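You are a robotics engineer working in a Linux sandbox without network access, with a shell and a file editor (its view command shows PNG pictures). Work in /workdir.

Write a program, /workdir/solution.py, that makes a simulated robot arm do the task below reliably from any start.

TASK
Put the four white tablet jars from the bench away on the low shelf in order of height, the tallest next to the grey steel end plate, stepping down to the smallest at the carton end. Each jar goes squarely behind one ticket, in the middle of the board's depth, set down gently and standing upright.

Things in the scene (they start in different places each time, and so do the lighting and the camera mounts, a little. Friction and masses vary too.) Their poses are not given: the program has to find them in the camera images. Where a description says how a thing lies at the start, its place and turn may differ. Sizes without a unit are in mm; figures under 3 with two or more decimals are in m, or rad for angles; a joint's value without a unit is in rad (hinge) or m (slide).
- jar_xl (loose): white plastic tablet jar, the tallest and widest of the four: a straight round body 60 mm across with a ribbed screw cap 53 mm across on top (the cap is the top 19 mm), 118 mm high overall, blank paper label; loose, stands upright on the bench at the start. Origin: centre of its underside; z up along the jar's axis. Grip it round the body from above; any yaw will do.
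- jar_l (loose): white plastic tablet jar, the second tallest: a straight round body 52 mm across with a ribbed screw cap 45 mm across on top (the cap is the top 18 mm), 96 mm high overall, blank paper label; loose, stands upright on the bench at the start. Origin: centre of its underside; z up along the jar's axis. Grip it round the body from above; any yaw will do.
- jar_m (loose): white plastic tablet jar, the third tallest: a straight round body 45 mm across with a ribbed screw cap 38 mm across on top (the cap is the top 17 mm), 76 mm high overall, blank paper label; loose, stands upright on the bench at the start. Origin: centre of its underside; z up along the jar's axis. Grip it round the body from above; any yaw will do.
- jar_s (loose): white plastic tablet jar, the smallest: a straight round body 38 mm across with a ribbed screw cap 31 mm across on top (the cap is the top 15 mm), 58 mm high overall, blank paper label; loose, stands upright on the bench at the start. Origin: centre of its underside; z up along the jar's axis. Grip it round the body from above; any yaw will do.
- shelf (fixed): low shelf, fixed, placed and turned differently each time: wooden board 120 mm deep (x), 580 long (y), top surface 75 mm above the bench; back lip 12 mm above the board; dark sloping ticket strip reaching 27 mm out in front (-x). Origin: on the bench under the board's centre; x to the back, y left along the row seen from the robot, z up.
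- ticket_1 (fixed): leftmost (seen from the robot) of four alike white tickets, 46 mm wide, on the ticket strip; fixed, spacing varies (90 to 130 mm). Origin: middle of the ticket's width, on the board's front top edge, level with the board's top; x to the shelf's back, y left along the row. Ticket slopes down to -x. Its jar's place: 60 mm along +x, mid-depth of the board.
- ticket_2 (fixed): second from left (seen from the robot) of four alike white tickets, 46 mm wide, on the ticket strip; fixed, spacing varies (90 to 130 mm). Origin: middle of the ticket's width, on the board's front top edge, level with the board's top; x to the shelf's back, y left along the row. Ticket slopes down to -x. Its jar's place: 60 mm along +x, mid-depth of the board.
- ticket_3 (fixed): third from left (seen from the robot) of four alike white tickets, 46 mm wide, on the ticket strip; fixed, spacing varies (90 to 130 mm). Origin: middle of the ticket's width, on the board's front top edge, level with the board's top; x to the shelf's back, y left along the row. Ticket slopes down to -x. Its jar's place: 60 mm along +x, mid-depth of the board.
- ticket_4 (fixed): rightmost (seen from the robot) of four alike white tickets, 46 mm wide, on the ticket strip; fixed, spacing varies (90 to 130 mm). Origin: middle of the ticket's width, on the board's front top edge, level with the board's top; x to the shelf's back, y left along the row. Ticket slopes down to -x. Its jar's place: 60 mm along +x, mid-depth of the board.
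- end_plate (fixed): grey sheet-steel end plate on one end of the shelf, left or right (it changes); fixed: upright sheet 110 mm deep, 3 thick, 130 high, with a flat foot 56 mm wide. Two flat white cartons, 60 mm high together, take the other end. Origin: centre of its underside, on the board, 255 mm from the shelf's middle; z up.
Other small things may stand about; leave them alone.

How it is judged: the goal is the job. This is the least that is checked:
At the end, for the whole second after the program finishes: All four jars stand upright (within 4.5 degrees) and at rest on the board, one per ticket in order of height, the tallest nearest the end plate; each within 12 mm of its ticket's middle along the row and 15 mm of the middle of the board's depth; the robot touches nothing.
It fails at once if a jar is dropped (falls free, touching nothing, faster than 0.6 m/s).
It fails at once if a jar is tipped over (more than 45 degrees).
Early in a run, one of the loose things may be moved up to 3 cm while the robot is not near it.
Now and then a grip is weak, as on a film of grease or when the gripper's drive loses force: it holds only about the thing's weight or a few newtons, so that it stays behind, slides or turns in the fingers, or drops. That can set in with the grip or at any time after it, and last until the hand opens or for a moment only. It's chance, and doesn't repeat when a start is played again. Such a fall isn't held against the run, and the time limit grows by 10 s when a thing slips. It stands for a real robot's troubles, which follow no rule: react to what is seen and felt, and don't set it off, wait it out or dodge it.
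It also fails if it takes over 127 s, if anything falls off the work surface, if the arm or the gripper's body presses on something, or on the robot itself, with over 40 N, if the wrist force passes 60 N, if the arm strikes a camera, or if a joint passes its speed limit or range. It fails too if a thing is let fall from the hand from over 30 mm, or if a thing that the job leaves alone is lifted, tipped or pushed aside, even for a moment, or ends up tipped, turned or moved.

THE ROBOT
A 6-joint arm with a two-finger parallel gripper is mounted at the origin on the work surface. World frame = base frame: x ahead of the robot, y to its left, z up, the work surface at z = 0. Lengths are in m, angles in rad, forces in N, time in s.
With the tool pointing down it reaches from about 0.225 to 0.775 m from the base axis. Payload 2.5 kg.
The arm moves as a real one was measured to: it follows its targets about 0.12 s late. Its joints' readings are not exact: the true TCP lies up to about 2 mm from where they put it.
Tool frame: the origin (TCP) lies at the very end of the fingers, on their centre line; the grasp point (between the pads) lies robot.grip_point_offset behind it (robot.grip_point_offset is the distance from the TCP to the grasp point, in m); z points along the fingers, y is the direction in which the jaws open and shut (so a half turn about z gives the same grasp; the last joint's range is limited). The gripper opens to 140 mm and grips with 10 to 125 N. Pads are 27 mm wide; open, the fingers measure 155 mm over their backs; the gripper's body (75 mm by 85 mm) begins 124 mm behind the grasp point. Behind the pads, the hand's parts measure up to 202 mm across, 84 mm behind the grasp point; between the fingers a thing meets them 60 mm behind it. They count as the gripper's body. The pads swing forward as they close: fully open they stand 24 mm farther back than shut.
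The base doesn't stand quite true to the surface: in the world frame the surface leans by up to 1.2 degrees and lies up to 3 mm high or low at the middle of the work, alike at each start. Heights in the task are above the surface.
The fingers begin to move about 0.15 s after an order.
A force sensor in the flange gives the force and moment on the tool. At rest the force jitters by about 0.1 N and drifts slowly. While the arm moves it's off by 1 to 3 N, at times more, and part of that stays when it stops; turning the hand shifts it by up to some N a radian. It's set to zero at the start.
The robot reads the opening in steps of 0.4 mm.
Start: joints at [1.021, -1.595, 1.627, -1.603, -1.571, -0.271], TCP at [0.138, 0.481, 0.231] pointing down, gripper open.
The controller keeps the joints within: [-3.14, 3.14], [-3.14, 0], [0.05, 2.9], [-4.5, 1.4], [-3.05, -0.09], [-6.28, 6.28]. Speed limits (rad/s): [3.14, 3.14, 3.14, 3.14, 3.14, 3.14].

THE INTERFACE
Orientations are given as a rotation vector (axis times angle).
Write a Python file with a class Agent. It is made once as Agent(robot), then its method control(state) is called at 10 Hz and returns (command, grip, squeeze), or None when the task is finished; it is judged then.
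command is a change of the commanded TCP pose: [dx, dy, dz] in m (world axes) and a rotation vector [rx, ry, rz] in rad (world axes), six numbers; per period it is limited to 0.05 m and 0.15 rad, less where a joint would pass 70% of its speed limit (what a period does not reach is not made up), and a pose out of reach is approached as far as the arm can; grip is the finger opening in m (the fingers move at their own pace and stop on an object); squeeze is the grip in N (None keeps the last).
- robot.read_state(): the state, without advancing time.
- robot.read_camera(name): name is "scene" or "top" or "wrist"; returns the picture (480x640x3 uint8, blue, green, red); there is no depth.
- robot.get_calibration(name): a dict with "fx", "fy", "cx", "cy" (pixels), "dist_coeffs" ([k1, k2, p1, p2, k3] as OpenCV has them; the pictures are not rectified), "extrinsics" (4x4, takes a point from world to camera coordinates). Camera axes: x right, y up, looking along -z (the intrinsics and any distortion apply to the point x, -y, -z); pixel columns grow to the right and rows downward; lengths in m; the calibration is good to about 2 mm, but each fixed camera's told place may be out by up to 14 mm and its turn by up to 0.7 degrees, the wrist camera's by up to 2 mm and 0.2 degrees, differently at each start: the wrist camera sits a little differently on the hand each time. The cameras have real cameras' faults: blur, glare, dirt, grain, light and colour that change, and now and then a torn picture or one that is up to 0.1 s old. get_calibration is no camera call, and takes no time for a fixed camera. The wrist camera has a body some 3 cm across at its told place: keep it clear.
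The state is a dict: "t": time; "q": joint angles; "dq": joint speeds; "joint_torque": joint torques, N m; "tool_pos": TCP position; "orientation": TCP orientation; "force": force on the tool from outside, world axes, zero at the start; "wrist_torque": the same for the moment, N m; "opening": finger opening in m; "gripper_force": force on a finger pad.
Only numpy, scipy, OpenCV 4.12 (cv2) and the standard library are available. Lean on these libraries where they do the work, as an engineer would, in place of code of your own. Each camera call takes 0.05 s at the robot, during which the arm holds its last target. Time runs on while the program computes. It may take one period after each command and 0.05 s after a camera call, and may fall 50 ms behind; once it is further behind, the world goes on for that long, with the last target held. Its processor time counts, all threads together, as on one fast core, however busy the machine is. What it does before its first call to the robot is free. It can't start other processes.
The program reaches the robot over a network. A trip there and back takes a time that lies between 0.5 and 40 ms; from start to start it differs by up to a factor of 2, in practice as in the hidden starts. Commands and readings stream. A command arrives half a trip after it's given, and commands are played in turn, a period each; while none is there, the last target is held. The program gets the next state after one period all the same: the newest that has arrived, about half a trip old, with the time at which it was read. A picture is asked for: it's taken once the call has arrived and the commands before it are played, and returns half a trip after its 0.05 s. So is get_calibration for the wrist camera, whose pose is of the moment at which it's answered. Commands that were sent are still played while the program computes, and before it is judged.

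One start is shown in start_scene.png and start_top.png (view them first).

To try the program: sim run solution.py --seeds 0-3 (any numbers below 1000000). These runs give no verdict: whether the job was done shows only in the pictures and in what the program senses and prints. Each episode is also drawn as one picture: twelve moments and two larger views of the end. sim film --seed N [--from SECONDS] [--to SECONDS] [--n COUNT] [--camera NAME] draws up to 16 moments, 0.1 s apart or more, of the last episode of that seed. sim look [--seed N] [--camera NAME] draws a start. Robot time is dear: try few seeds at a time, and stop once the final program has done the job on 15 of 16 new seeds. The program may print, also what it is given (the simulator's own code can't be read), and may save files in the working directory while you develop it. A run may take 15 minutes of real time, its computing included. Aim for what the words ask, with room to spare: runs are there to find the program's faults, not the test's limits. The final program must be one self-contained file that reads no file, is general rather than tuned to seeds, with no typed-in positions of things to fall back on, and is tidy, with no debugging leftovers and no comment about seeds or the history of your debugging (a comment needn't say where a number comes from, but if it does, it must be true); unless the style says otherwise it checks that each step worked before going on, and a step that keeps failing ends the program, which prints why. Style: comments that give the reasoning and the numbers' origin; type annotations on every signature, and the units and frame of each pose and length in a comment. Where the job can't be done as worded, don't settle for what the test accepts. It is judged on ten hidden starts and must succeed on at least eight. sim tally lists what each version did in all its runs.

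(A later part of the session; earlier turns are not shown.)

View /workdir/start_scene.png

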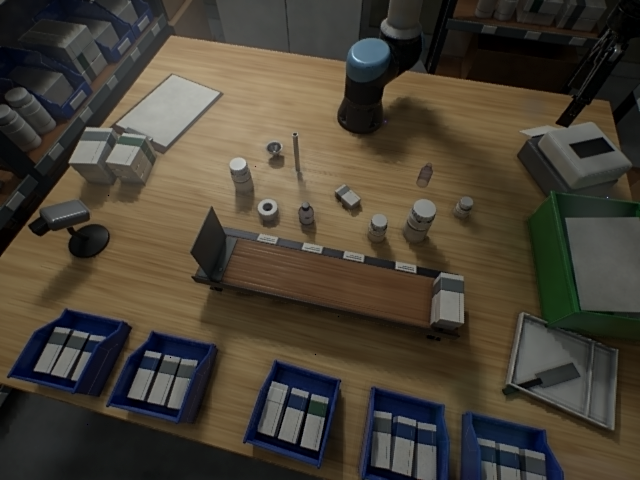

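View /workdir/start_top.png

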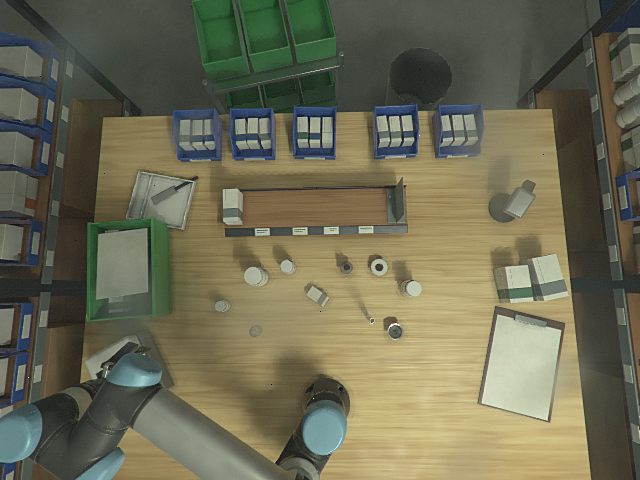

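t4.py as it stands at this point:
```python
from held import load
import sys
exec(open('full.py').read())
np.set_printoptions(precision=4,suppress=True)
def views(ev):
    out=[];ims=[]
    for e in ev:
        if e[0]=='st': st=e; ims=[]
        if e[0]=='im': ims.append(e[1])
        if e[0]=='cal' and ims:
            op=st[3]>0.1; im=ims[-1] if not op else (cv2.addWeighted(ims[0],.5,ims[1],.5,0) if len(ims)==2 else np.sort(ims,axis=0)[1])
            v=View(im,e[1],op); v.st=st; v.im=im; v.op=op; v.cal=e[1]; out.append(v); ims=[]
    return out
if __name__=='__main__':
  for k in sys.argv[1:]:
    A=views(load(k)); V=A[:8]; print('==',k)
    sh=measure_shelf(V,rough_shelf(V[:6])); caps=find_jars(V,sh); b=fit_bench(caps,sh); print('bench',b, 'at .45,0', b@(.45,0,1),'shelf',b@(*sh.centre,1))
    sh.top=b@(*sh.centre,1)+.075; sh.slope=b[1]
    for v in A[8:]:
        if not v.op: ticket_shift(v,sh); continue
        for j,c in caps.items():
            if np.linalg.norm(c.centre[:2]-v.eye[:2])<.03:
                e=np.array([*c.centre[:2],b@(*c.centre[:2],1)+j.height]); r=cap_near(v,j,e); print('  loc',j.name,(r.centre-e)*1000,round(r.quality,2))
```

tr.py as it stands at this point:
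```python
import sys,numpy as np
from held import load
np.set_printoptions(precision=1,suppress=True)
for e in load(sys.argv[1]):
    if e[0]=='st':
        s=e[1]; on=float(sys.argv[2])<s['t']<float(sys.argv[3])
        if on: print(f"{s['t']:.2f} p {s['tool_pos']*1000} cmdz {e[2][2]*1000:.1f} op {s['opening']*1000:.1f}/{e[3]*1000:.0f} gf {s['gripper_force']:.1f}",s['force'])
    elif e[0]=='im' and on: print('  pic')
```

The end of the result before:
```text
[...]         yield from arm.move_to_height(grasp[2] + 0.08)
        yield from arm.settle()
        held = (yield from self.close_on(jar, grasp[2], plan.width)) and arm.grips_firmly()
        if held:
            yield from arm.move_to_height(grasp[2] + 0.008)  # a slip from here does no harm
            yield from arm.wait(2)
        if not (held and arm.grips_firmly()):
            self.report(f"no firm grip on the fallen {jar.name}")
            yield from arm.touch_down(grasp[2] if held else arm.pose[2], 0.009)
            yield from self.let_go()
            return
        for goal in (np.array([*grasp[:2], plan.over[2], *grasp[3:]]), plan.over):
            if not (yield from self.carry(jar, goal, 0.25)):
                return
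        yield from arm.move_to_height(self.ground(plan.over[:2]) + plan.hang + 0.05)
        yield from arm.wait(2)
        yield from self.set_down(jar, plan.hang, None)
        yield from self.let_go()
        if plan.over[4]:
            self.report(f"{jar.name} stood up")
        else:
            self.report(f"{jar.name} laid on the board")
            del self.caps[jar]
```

```bash
cd /workdir; cat > chk.py <<'E'
_C=Agent
class Agent(_C):
    def run(s):
        yield from super().run()
        out=[]
        for b in s.first_views[1:4]:
            n=yield from s.look_from_above(b.eye[:2])
            m=((b.thing>.5)&~silhouettes(b,s.first_caps)).astype(np.uint8); m=cv2.morphologyEx(m,cv2.MORPH_OPEN,np.ones((13,13)))
            _,_,st,mid=cv2.connectedComponentsWithStats(m)
            for (x,y,w,h,a),c in zip(st[1:],mid[1:]):
                xy=b.on_level(c,.03)
                if a<500 or a>6000 or min(x,y)<16 or x+w>620 or y+h>460 or s.shelf.covers(xy,.01): continue
                T=np.nan_to_num(b.wood[y-3:y+h+3,x-3:x+w+3]).astype(np.float32); I=np.nan_to_num(n.wood[y-13:y+h+13,x-13:x+w+13]).astype(np.float32)
                r=cv2.matchTemplate(I,T,cv2.TM_CCOEFF_NORMED); _,q,_,l=cv2.minMaxLoc(r)
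                out.append(f"({xy[0]:.2f},{xy[1]:.2f}) d{l[0]-10},{l[1]-10} q{q:.2f}")
        print('CLUTTER',' | '.join(out))
E
cat dev.py chk.py > devchk.py; sim run devchk.py --seeds 12-17 > o.txt; grep -v 'in hand\|^    jar_\|torn\|gripped \[\|carry\|cap jar.* 0.[67].\?$\|room [0-9][0-9]\|room inf\|touch True 0 True\|shifts \[.*[0-9]' o.txt
```

```text
seed 12: ran (81.76 s, 0.74 s of it while the program computed)
  peaks (forces smoothed over 0.04 s; joint_speed as a share of its limit): {'wrist_N': 10.14, 'joint_speed': 0.48}
  printed:
    key 92951
    end 1 0.7489517 1.0 18
    end -1 0.0134027 0.0 18
    [ 0.6414 -0.0441] -0.05648926381066779 0.07591711163025869 0.002087752953867774 [ 0.1618  0.065  -0.0529 -0.1651] bench [-0.0012  0.0079  0.002 ]
     14.9 s  found the jars and the shelf, its end plate on the left
     29.6 s  jar_xl set down
     43.2 s  jar_l set down
     57.7 s  jar_m set down
     63.4 s  weak grip on jar_s (4 N, slid 0 mm): gripping again
     71.7 s  jar_s set down
     74.1 s  jar_m stands +0.6 mm along the row and -0.1 mm in depth from its place
     74.1 s  jar_s stands -0.7 mm along the row and +0.4 mm in depth from its place
     75.7 s  jar_xl stands -0.8 mm along the row and -1.2 mm in depth from its place
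     75.7 s  jar_l stands -1.3 mm along the row and -0.2 mm in depth from its place
     75.7 s  done
    CLUTTER (0.46,0.22) d0,0 q0.99 | (0.28,-0.12) d0,0 q0.99 | (0.22,0.22) d0,0 q1.00 | (0.46,0.21) d0,0 q0.99 | (0.41,-0.17) d0,0 q0.99 | (0.28,-0.12) d0,0 q1.00 | (0.41,-0.17) d0,0 q0.99 | (0.42,-0.34) d0,0 q1.00 | (0.25,-0.13) d0,0 q1.00 | (0.22,-0.22) d0,0 q1.00
seed 13: ran (75.86 s, 0.9 s of it while the program computed)
  peaks (forces smoothed over 0.04 s; joint_speed as a share of its limit): {'wrist_N': 7.07, 'joint_speed': 0.56}
  printed:
    key 83201
    end 1 -0.0017867088 0.05555555555555555 18
    end -1 0.73326445 1.0 18
    [0.703 0.088] -0.04246885109023178 0.07841658313438071 0.0048525547294734584 [-0.1609 -0.0504  0.0612  0.1723] bench [ 0.0052  0.0083 -0.0019]
     13.5 s  found the jars and the shelf, its end plate on the right
     27.2 s  jar_xl set down
     39.2 s  jar_l set down
     50.8 s  jar_m set down
     57.1 s  weak grip on jar_s (2 N, slid 0 mm): gripping again
     66.1 s  jar_s set down
     68.5 s  jar_m stands -0.7 mm along the row and -0.0 mm in depth from its place
     68.5 s  jar_s stands -0.7 mm along the row and -0.4 mm in depth from its place
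     70.0 s  jar_xl stands +1.7 mm along the row and +0.1 mm in depth from its place
     70.0 s  jar_l stands +0.6 mm along the row and -0.6 mm in depth from its place
     70.0 s  done
    CLUTTER (0.28,-0.12) d0,0 q1.00 | (0.22,0.22) d0,0 q1.00 | (0.43,-0.22) d0,0 q1.00 | (0.42,-0.10) d0,0 q1.00 | (0.43,-0.23) d0,0 q1.00 | (0.42,-0.10) d0,0 q1.00 | (0.39,-0.34) d0,0 q1.00 | (0.25,-0.13) d0,0 q1.00 | (0.22,-0.22) d0,0 q1.00
seed 14: ran (82.43 s, 0.96 s of it while the program computed)
  peaks (forces smoothed over 0.04 s; joint_speed as a share of its limit): {'wrist_N': 5.91, 'joint_speed': 0.4}
  printed:
    key 197436
    end 1 0.8044934 1.0 18
    end -1 -0.023201227 0.0 16
    [ 0.6762 -0.12  ] 0.0829899543464301 0.07623053507951337 -0.005050345219951122 [ 0.1641  0.0516 -0.0662 -0.1696] bench [ 0.0073  0.0056 -0.0035]
     14.2 s  found the jars and the shelf, its end plate on the left
    room 8.0 6.9 11 [0. 0.]
     28.6 s  jar_xl set down
     44.7 s  jar_l set down
     57.9 s  jar_m set down
     73.0 s  jar_s set down
     75.2 s  jar_m stands -0.9 mm along the row and -1.2 mm in depth from its place
     75.2 s  jar_s stands +0.2 mm along the row and -0.7 mm in depth from its place
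     76.6 s  jar_xl stands -1.2 mm along the row and -1.8 mm in depth from its place
     76.6 s  jar_l stands +0.3 mm along the row and -0.7 mm in depth from its place
     76.6 s  done
    CLUTTER (0.46,-0.04) d0,1 q0.98 | (0.39,0.31) d0,0 q1.00 | (0.28,-0.12) d0,0 q0.99 | (0.22,0.22) d0,0 q1.00 | (0.48,-0.24) d-7,-3 q0.65 | (0.46,-0.05) d0,0 q1.00 | (0.46,-0.06) d0,0 q0.99 | (0.40,-0.31) d0,0 q0.98 | (0.25,-0.13) d0,0 q0.99 | (0.22,-0.22) d0,0 q0.99
seed 15: ran (80.67 s, 0.94 s of it while the program computed)
  peaks (forces smoothed over 0.04 s; joint_speed as a share of its limit): {'wrist_N': 6.01, 'joint_speed': 0.55}
  printed:
    key 29743
    end 1 -0.017740488 0.0 18
    end -1 1.0069969 1.0 18
    [ 0.6419 -0.0242] -0.08499118720123962 0.0778451603847345 0.009729725653271995 [-0.1739 -0.0464  0.0556  0.16  ] bench [0.0026 0.012  0.001 ]
     14.1 s  found the jars and the shelf, its end plate on the right
    shifts []
     27.0 s  jar_xl set down
    shifts []
     42.0 s  jar_l set down
     55.7 s  jar_m set down
    room 8.4 8.0 73 [0. 0.]
     70.8 s  jar_s set down
     73.0 s  jar_m stands +0.3 mm along the row and -1.4 mm in depth from its place
     73.0 s  jar_s stands +0.2 mm along the row and -1.7 mm in depth from its place
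     74.5 s  jar_xl stands +3.4 mm along the row and -1.3 mm in depth from its place
     74.5 s  jar_l stands +2.3 mm along the row and -1.7 mm in depth from its place
     74.5 s  done
    CLUTTER (0.47,0.10) d0,0 q1.00 | (0.48,0.23) d0,0 q1.00 | (0.30,0.14) d2,1 q0.98 | (0.22,0.22) d0,0 q1.00 | (0.48,0.22) d0,0 q1.00 | (0.46,0.10) d0,0 q1.00 | (0.40,0.25) d-10,-10 q0.77 | (0.30,-0.06) d0,0 q0.98 | (0.27,-0.12) d0,0 q1.00 | (0.42,-0.35) d0,0 q1.00 | (0.38,0.04) d0,0 q0.98 | (0.31,-0.26) d0,0 q0.98 | (0.25,-0.13) d0,0 q1.00 | (0.22,-0.22) d0,0 q1.00
seed 16: ran (82.34 s, 0.91 s of it while the program computed)
  peaks (forces smoothed over 0.04 s; joint_speed as a share of its limit): {'wrist_N': 6.52, 'joint_speed': 0.55}
  printed:
    key 69277
    end 1 0.04867816 0.8333333333333334 18
    end -1 0.95718455 1.0 18
    [0.6819 0.104 ] -0.021839005540080624 0.07900309632369813 0.005956850241466353 [-0.1599 -0.055   0.0422  0.1515] bench [ 0.0042  0.0076 -0.0008]
     14.6 s  found the jars and the shelf, its end plate on the right
    touch False 12 True 11.5 16.850487291812897
     22.7 s  weak grip on jar_xl (17 N, slid 12 mm): gripping again
     32.1 s  jar_xl set down
     43.9 s  jar_l set down
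     58.0 s  jar_m set down
     72.1 s  jar_s set down
     74.4 s  jar_m stands -1.2 mm along the row and -1.7 mm in depth from its place
     74.4 s  jar_s stands -0.8 mm along the row and -2.3 mm in depth from its place
     76.0 s  jar_xl stands -1.3 mm along the row and -2.1 mm in depth from its place
     76.0 s  jar_l stands -0.5 mm along the row and -2.3 mm in depth from its place
     76.0 s  done
    CLUTTER (0.41,0.23) d0,0 q1.00 | (0.38,0.32) d0,0 q1.00 | (0.32,0.14) d0,0 q1.00 | (0.28,-0.12) d0,0 q0.98 | (0.22,0.22) d0,0 q1.00 | (0.41,0.23) d0,0 q1.00 | (0.32,0.13) d0,0 q1.00 | (0.25,-0.13) d0,0 q1.00 | (0.22,-0.22) d0,0 q1.00
seed 17: ran (77.57 s, 0.66 s of it while the program computed)
  peaks (forces smoothed over 0.04 s; joint_speed as a share of its limit): {'wrist_N': 6.34, 'joint_speed': 0.5}
  printed:
    key 109661
    end 1 1.0128568 0.05555555555555555 18
    end -1 0.4529345 0.0 18
    [ 0.651 -0.152] -0.022277287727305816 0.07713050621525717 8.377318463334994e-05 [ 0.1719  0.0682 -0.0441 -0.1497] bench [ 0.0056  0.0047 -0.0016]
     14.3 s  found the jars and the shelf, its end plate on the left
     28.7 s  jar_xl set down
     40.1 s  jar_l set down
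    shifts []
    touch True 0 False -6.4 17.947233617305756
     52.5 s  jar_m was set down from a doubtful grip: checking it
    shifts []
     68.2 s  jar_s set down
     70.5 s  jar_m stands +1.8 mm along the row and +0.6 mm in depth from its place
     70.5 s  jar_s stands +2.1 mm along the row and +1.0 mm in depth from its place
     71.8 s  jar_xl stands +0.8 mm along the row and -0.2 mm in depth from its place
     71.8 s  jar_l stands +1.7 mm along the row and +0.6 mm in depth from its place
     71.8 s  done
    CLUTTER (0.47,0.04) d0,0 q1.00 | (0.37,0.30) d0,0 q0.99 | (0.21,0.22) d0,0 q1.00 | (0.47,0.04) d0,0 q1.00 | (0.47,0.04) d0,0 q0.99 | (0.39,-0.36) d0,0 q1.00 | (0.22,-0.22) d0,0 q1.00
seed 12 drawn, picture: /workdir/pics/film_37_12.png
seed 13 drawn, picture: /workdir/pics/film_37_13.png
seed 14 drawn, picture: /workdir/pics/film_37_14.png
seed 15 drawn, picture: /workdir/pics/film_37_15.png
seed 16 drawn, picture: /workdir/pics/film_37_16.png
seed 17 drawn, picture: /workdir/pics/film_37_17.png
6 run
```

```bash
cd /workdir; python3 - <<'E'
from t4 import *
A=views(load(197436)); B=views(load(29743)); C=views(load(109661))
I=[A[2].im,A[-2].im,C[7].im,B[2].im,B[-2].im,C[8].im,B[1].im,B[-3].im,C[-4].im]
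cv2.imwrite('m.png',np.vstack([np.hstack(I[i:i+3]) for i in (0,3,6)]))
E
python3 tr.py 109661 49 52.3 | tail -22
```

View /workdir/m.png

```text
50.17 p [ 650.1 -195.1  114.7] cmdz 105.6 op 44.4/20 gf 16.1 [0.9 0.  0.6]
50.27 p [ 650.1 -195.1  107.9] cmdz 97.0 op 44.4/20 gf 16.1 [-1.   0.6  0.2]
50.38 p [ 650. -195.  100.] cmdz 93.1 op 44.4/20 gf 16.1 [ 0.2  0.2 -0.6]
50.48 p [ 649.9 -195.    94.9] cmdz 93.1 op 44.4/20 gf 16.1 [-0.4  0.6 -0.4]
50.58 p [ 649.9 -195.    93.3] cmdz 93.1 op 44.4/20 gf 16.1 [ 0.  -0.4  0.4]
50.67 p [ 650.  -195.    93.1] cmdz 92.5 op 44.4/20 gf 16.1 [ 0.1 -0.3  0.6]
50.77 p [ 650.  -195.    92.6] cmdz 91.9 op 44.4/20 gf 16.1 [0.1 0.  0.2]
50.88 p [ 650.  -195.    92.1] cmdz 91.3 op 44.4/20 gf 16.1 [-0.  -0.1 -0. ]
50.98 p [ 650.  -195.    91.5] cmdz 90.7 op 44.4/20 gf 16.1 [ 0.1 -0.1 -0.1]
51.08 p [ 650.  -195.    90.9] cmdz 90.1 op 44.4/20 gf 16.1 [ 0.   0.5 -0.2]
51.17 p [ 650.  -195.    90.2] cmdz 89.5 op 44.4/20 gf 16.1 [-0.1  0.1 -0.1]
51.27 p [ 650.  -195.    89.7] cmdz 88.9 op 44.4/20 gf 16.1 [-0.7  0.5  0. ]
51.38 p [ 650.  -195.    89.1] cmdz 88.3 op 44.4/20 gf 16.1 [-0.4  0.5  0. ]
51.48 p [ 650.  -195.    88.5] cmdz 87.7 op 44.4/20 gf 16.1 [-0.2  0.7 -0.2]
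51.58 p [ 650.  -195.    87.9] cmdz 87.1 op 44.4/20 gf 16.1 [ 0.1  0.9 -0. ]
51.67 p [ 650.  -195.    87.3] cmdz 86.5 op 44.4/20 gf 16.1 [ 0.1  0.8 -0.2]
51.77 p [ 650.  -195.1   86.8] cmdz 85.9 op 44.4/20 gf 16.3 [-0.8  0.9  1.9]
51.88 p [ 650.1 -195.1   86.3] cmdz 85.3 op 44.4/20 gf 16.5 [-0.9  0.8  2. ]
51.98 p [ 650.1 -195.1   85.7] cmdz 84.7 op 44.4/20 gf 16.7 [-0.8  0.4  2.2]
52.08 p [ 650.  -195.1   85.1] cmdz 84.1 op 44.4/20 gf 17.0 [-0.9  0.3  2.1]
52.17 p [ 650.  -195.1   84.5] cmdz 83.5 op 44.4/20 gf 17.2 [-1.   0.3  1.9]
52.27 p [ 650.1 -195.1   83.9] cmdz 82.9 op 44.4/20 gf 17.5 [-0.4  0.8  2.1]
```

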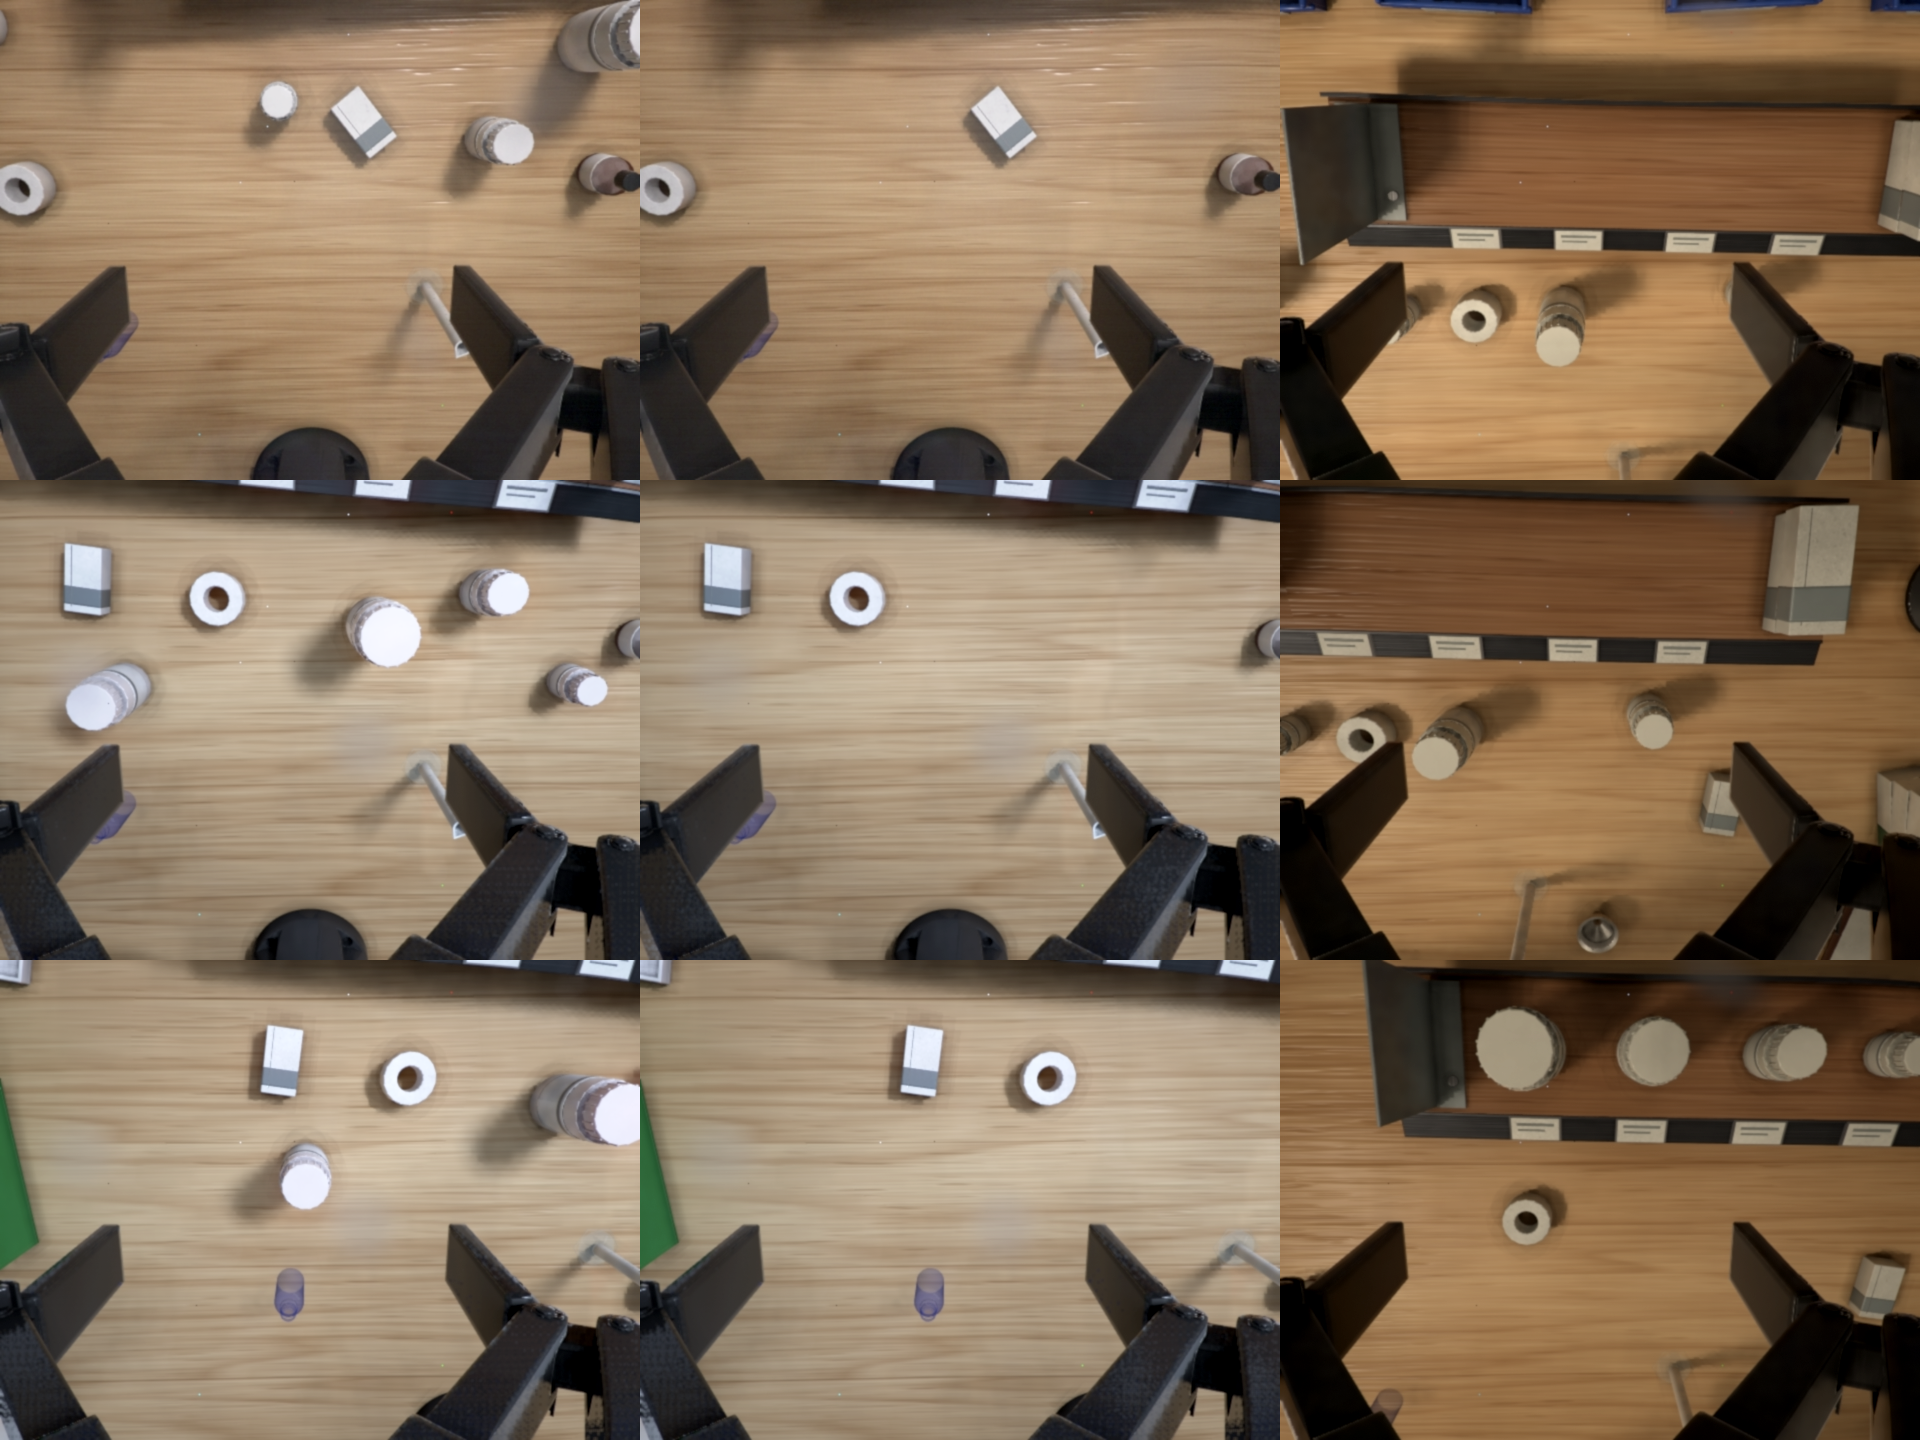

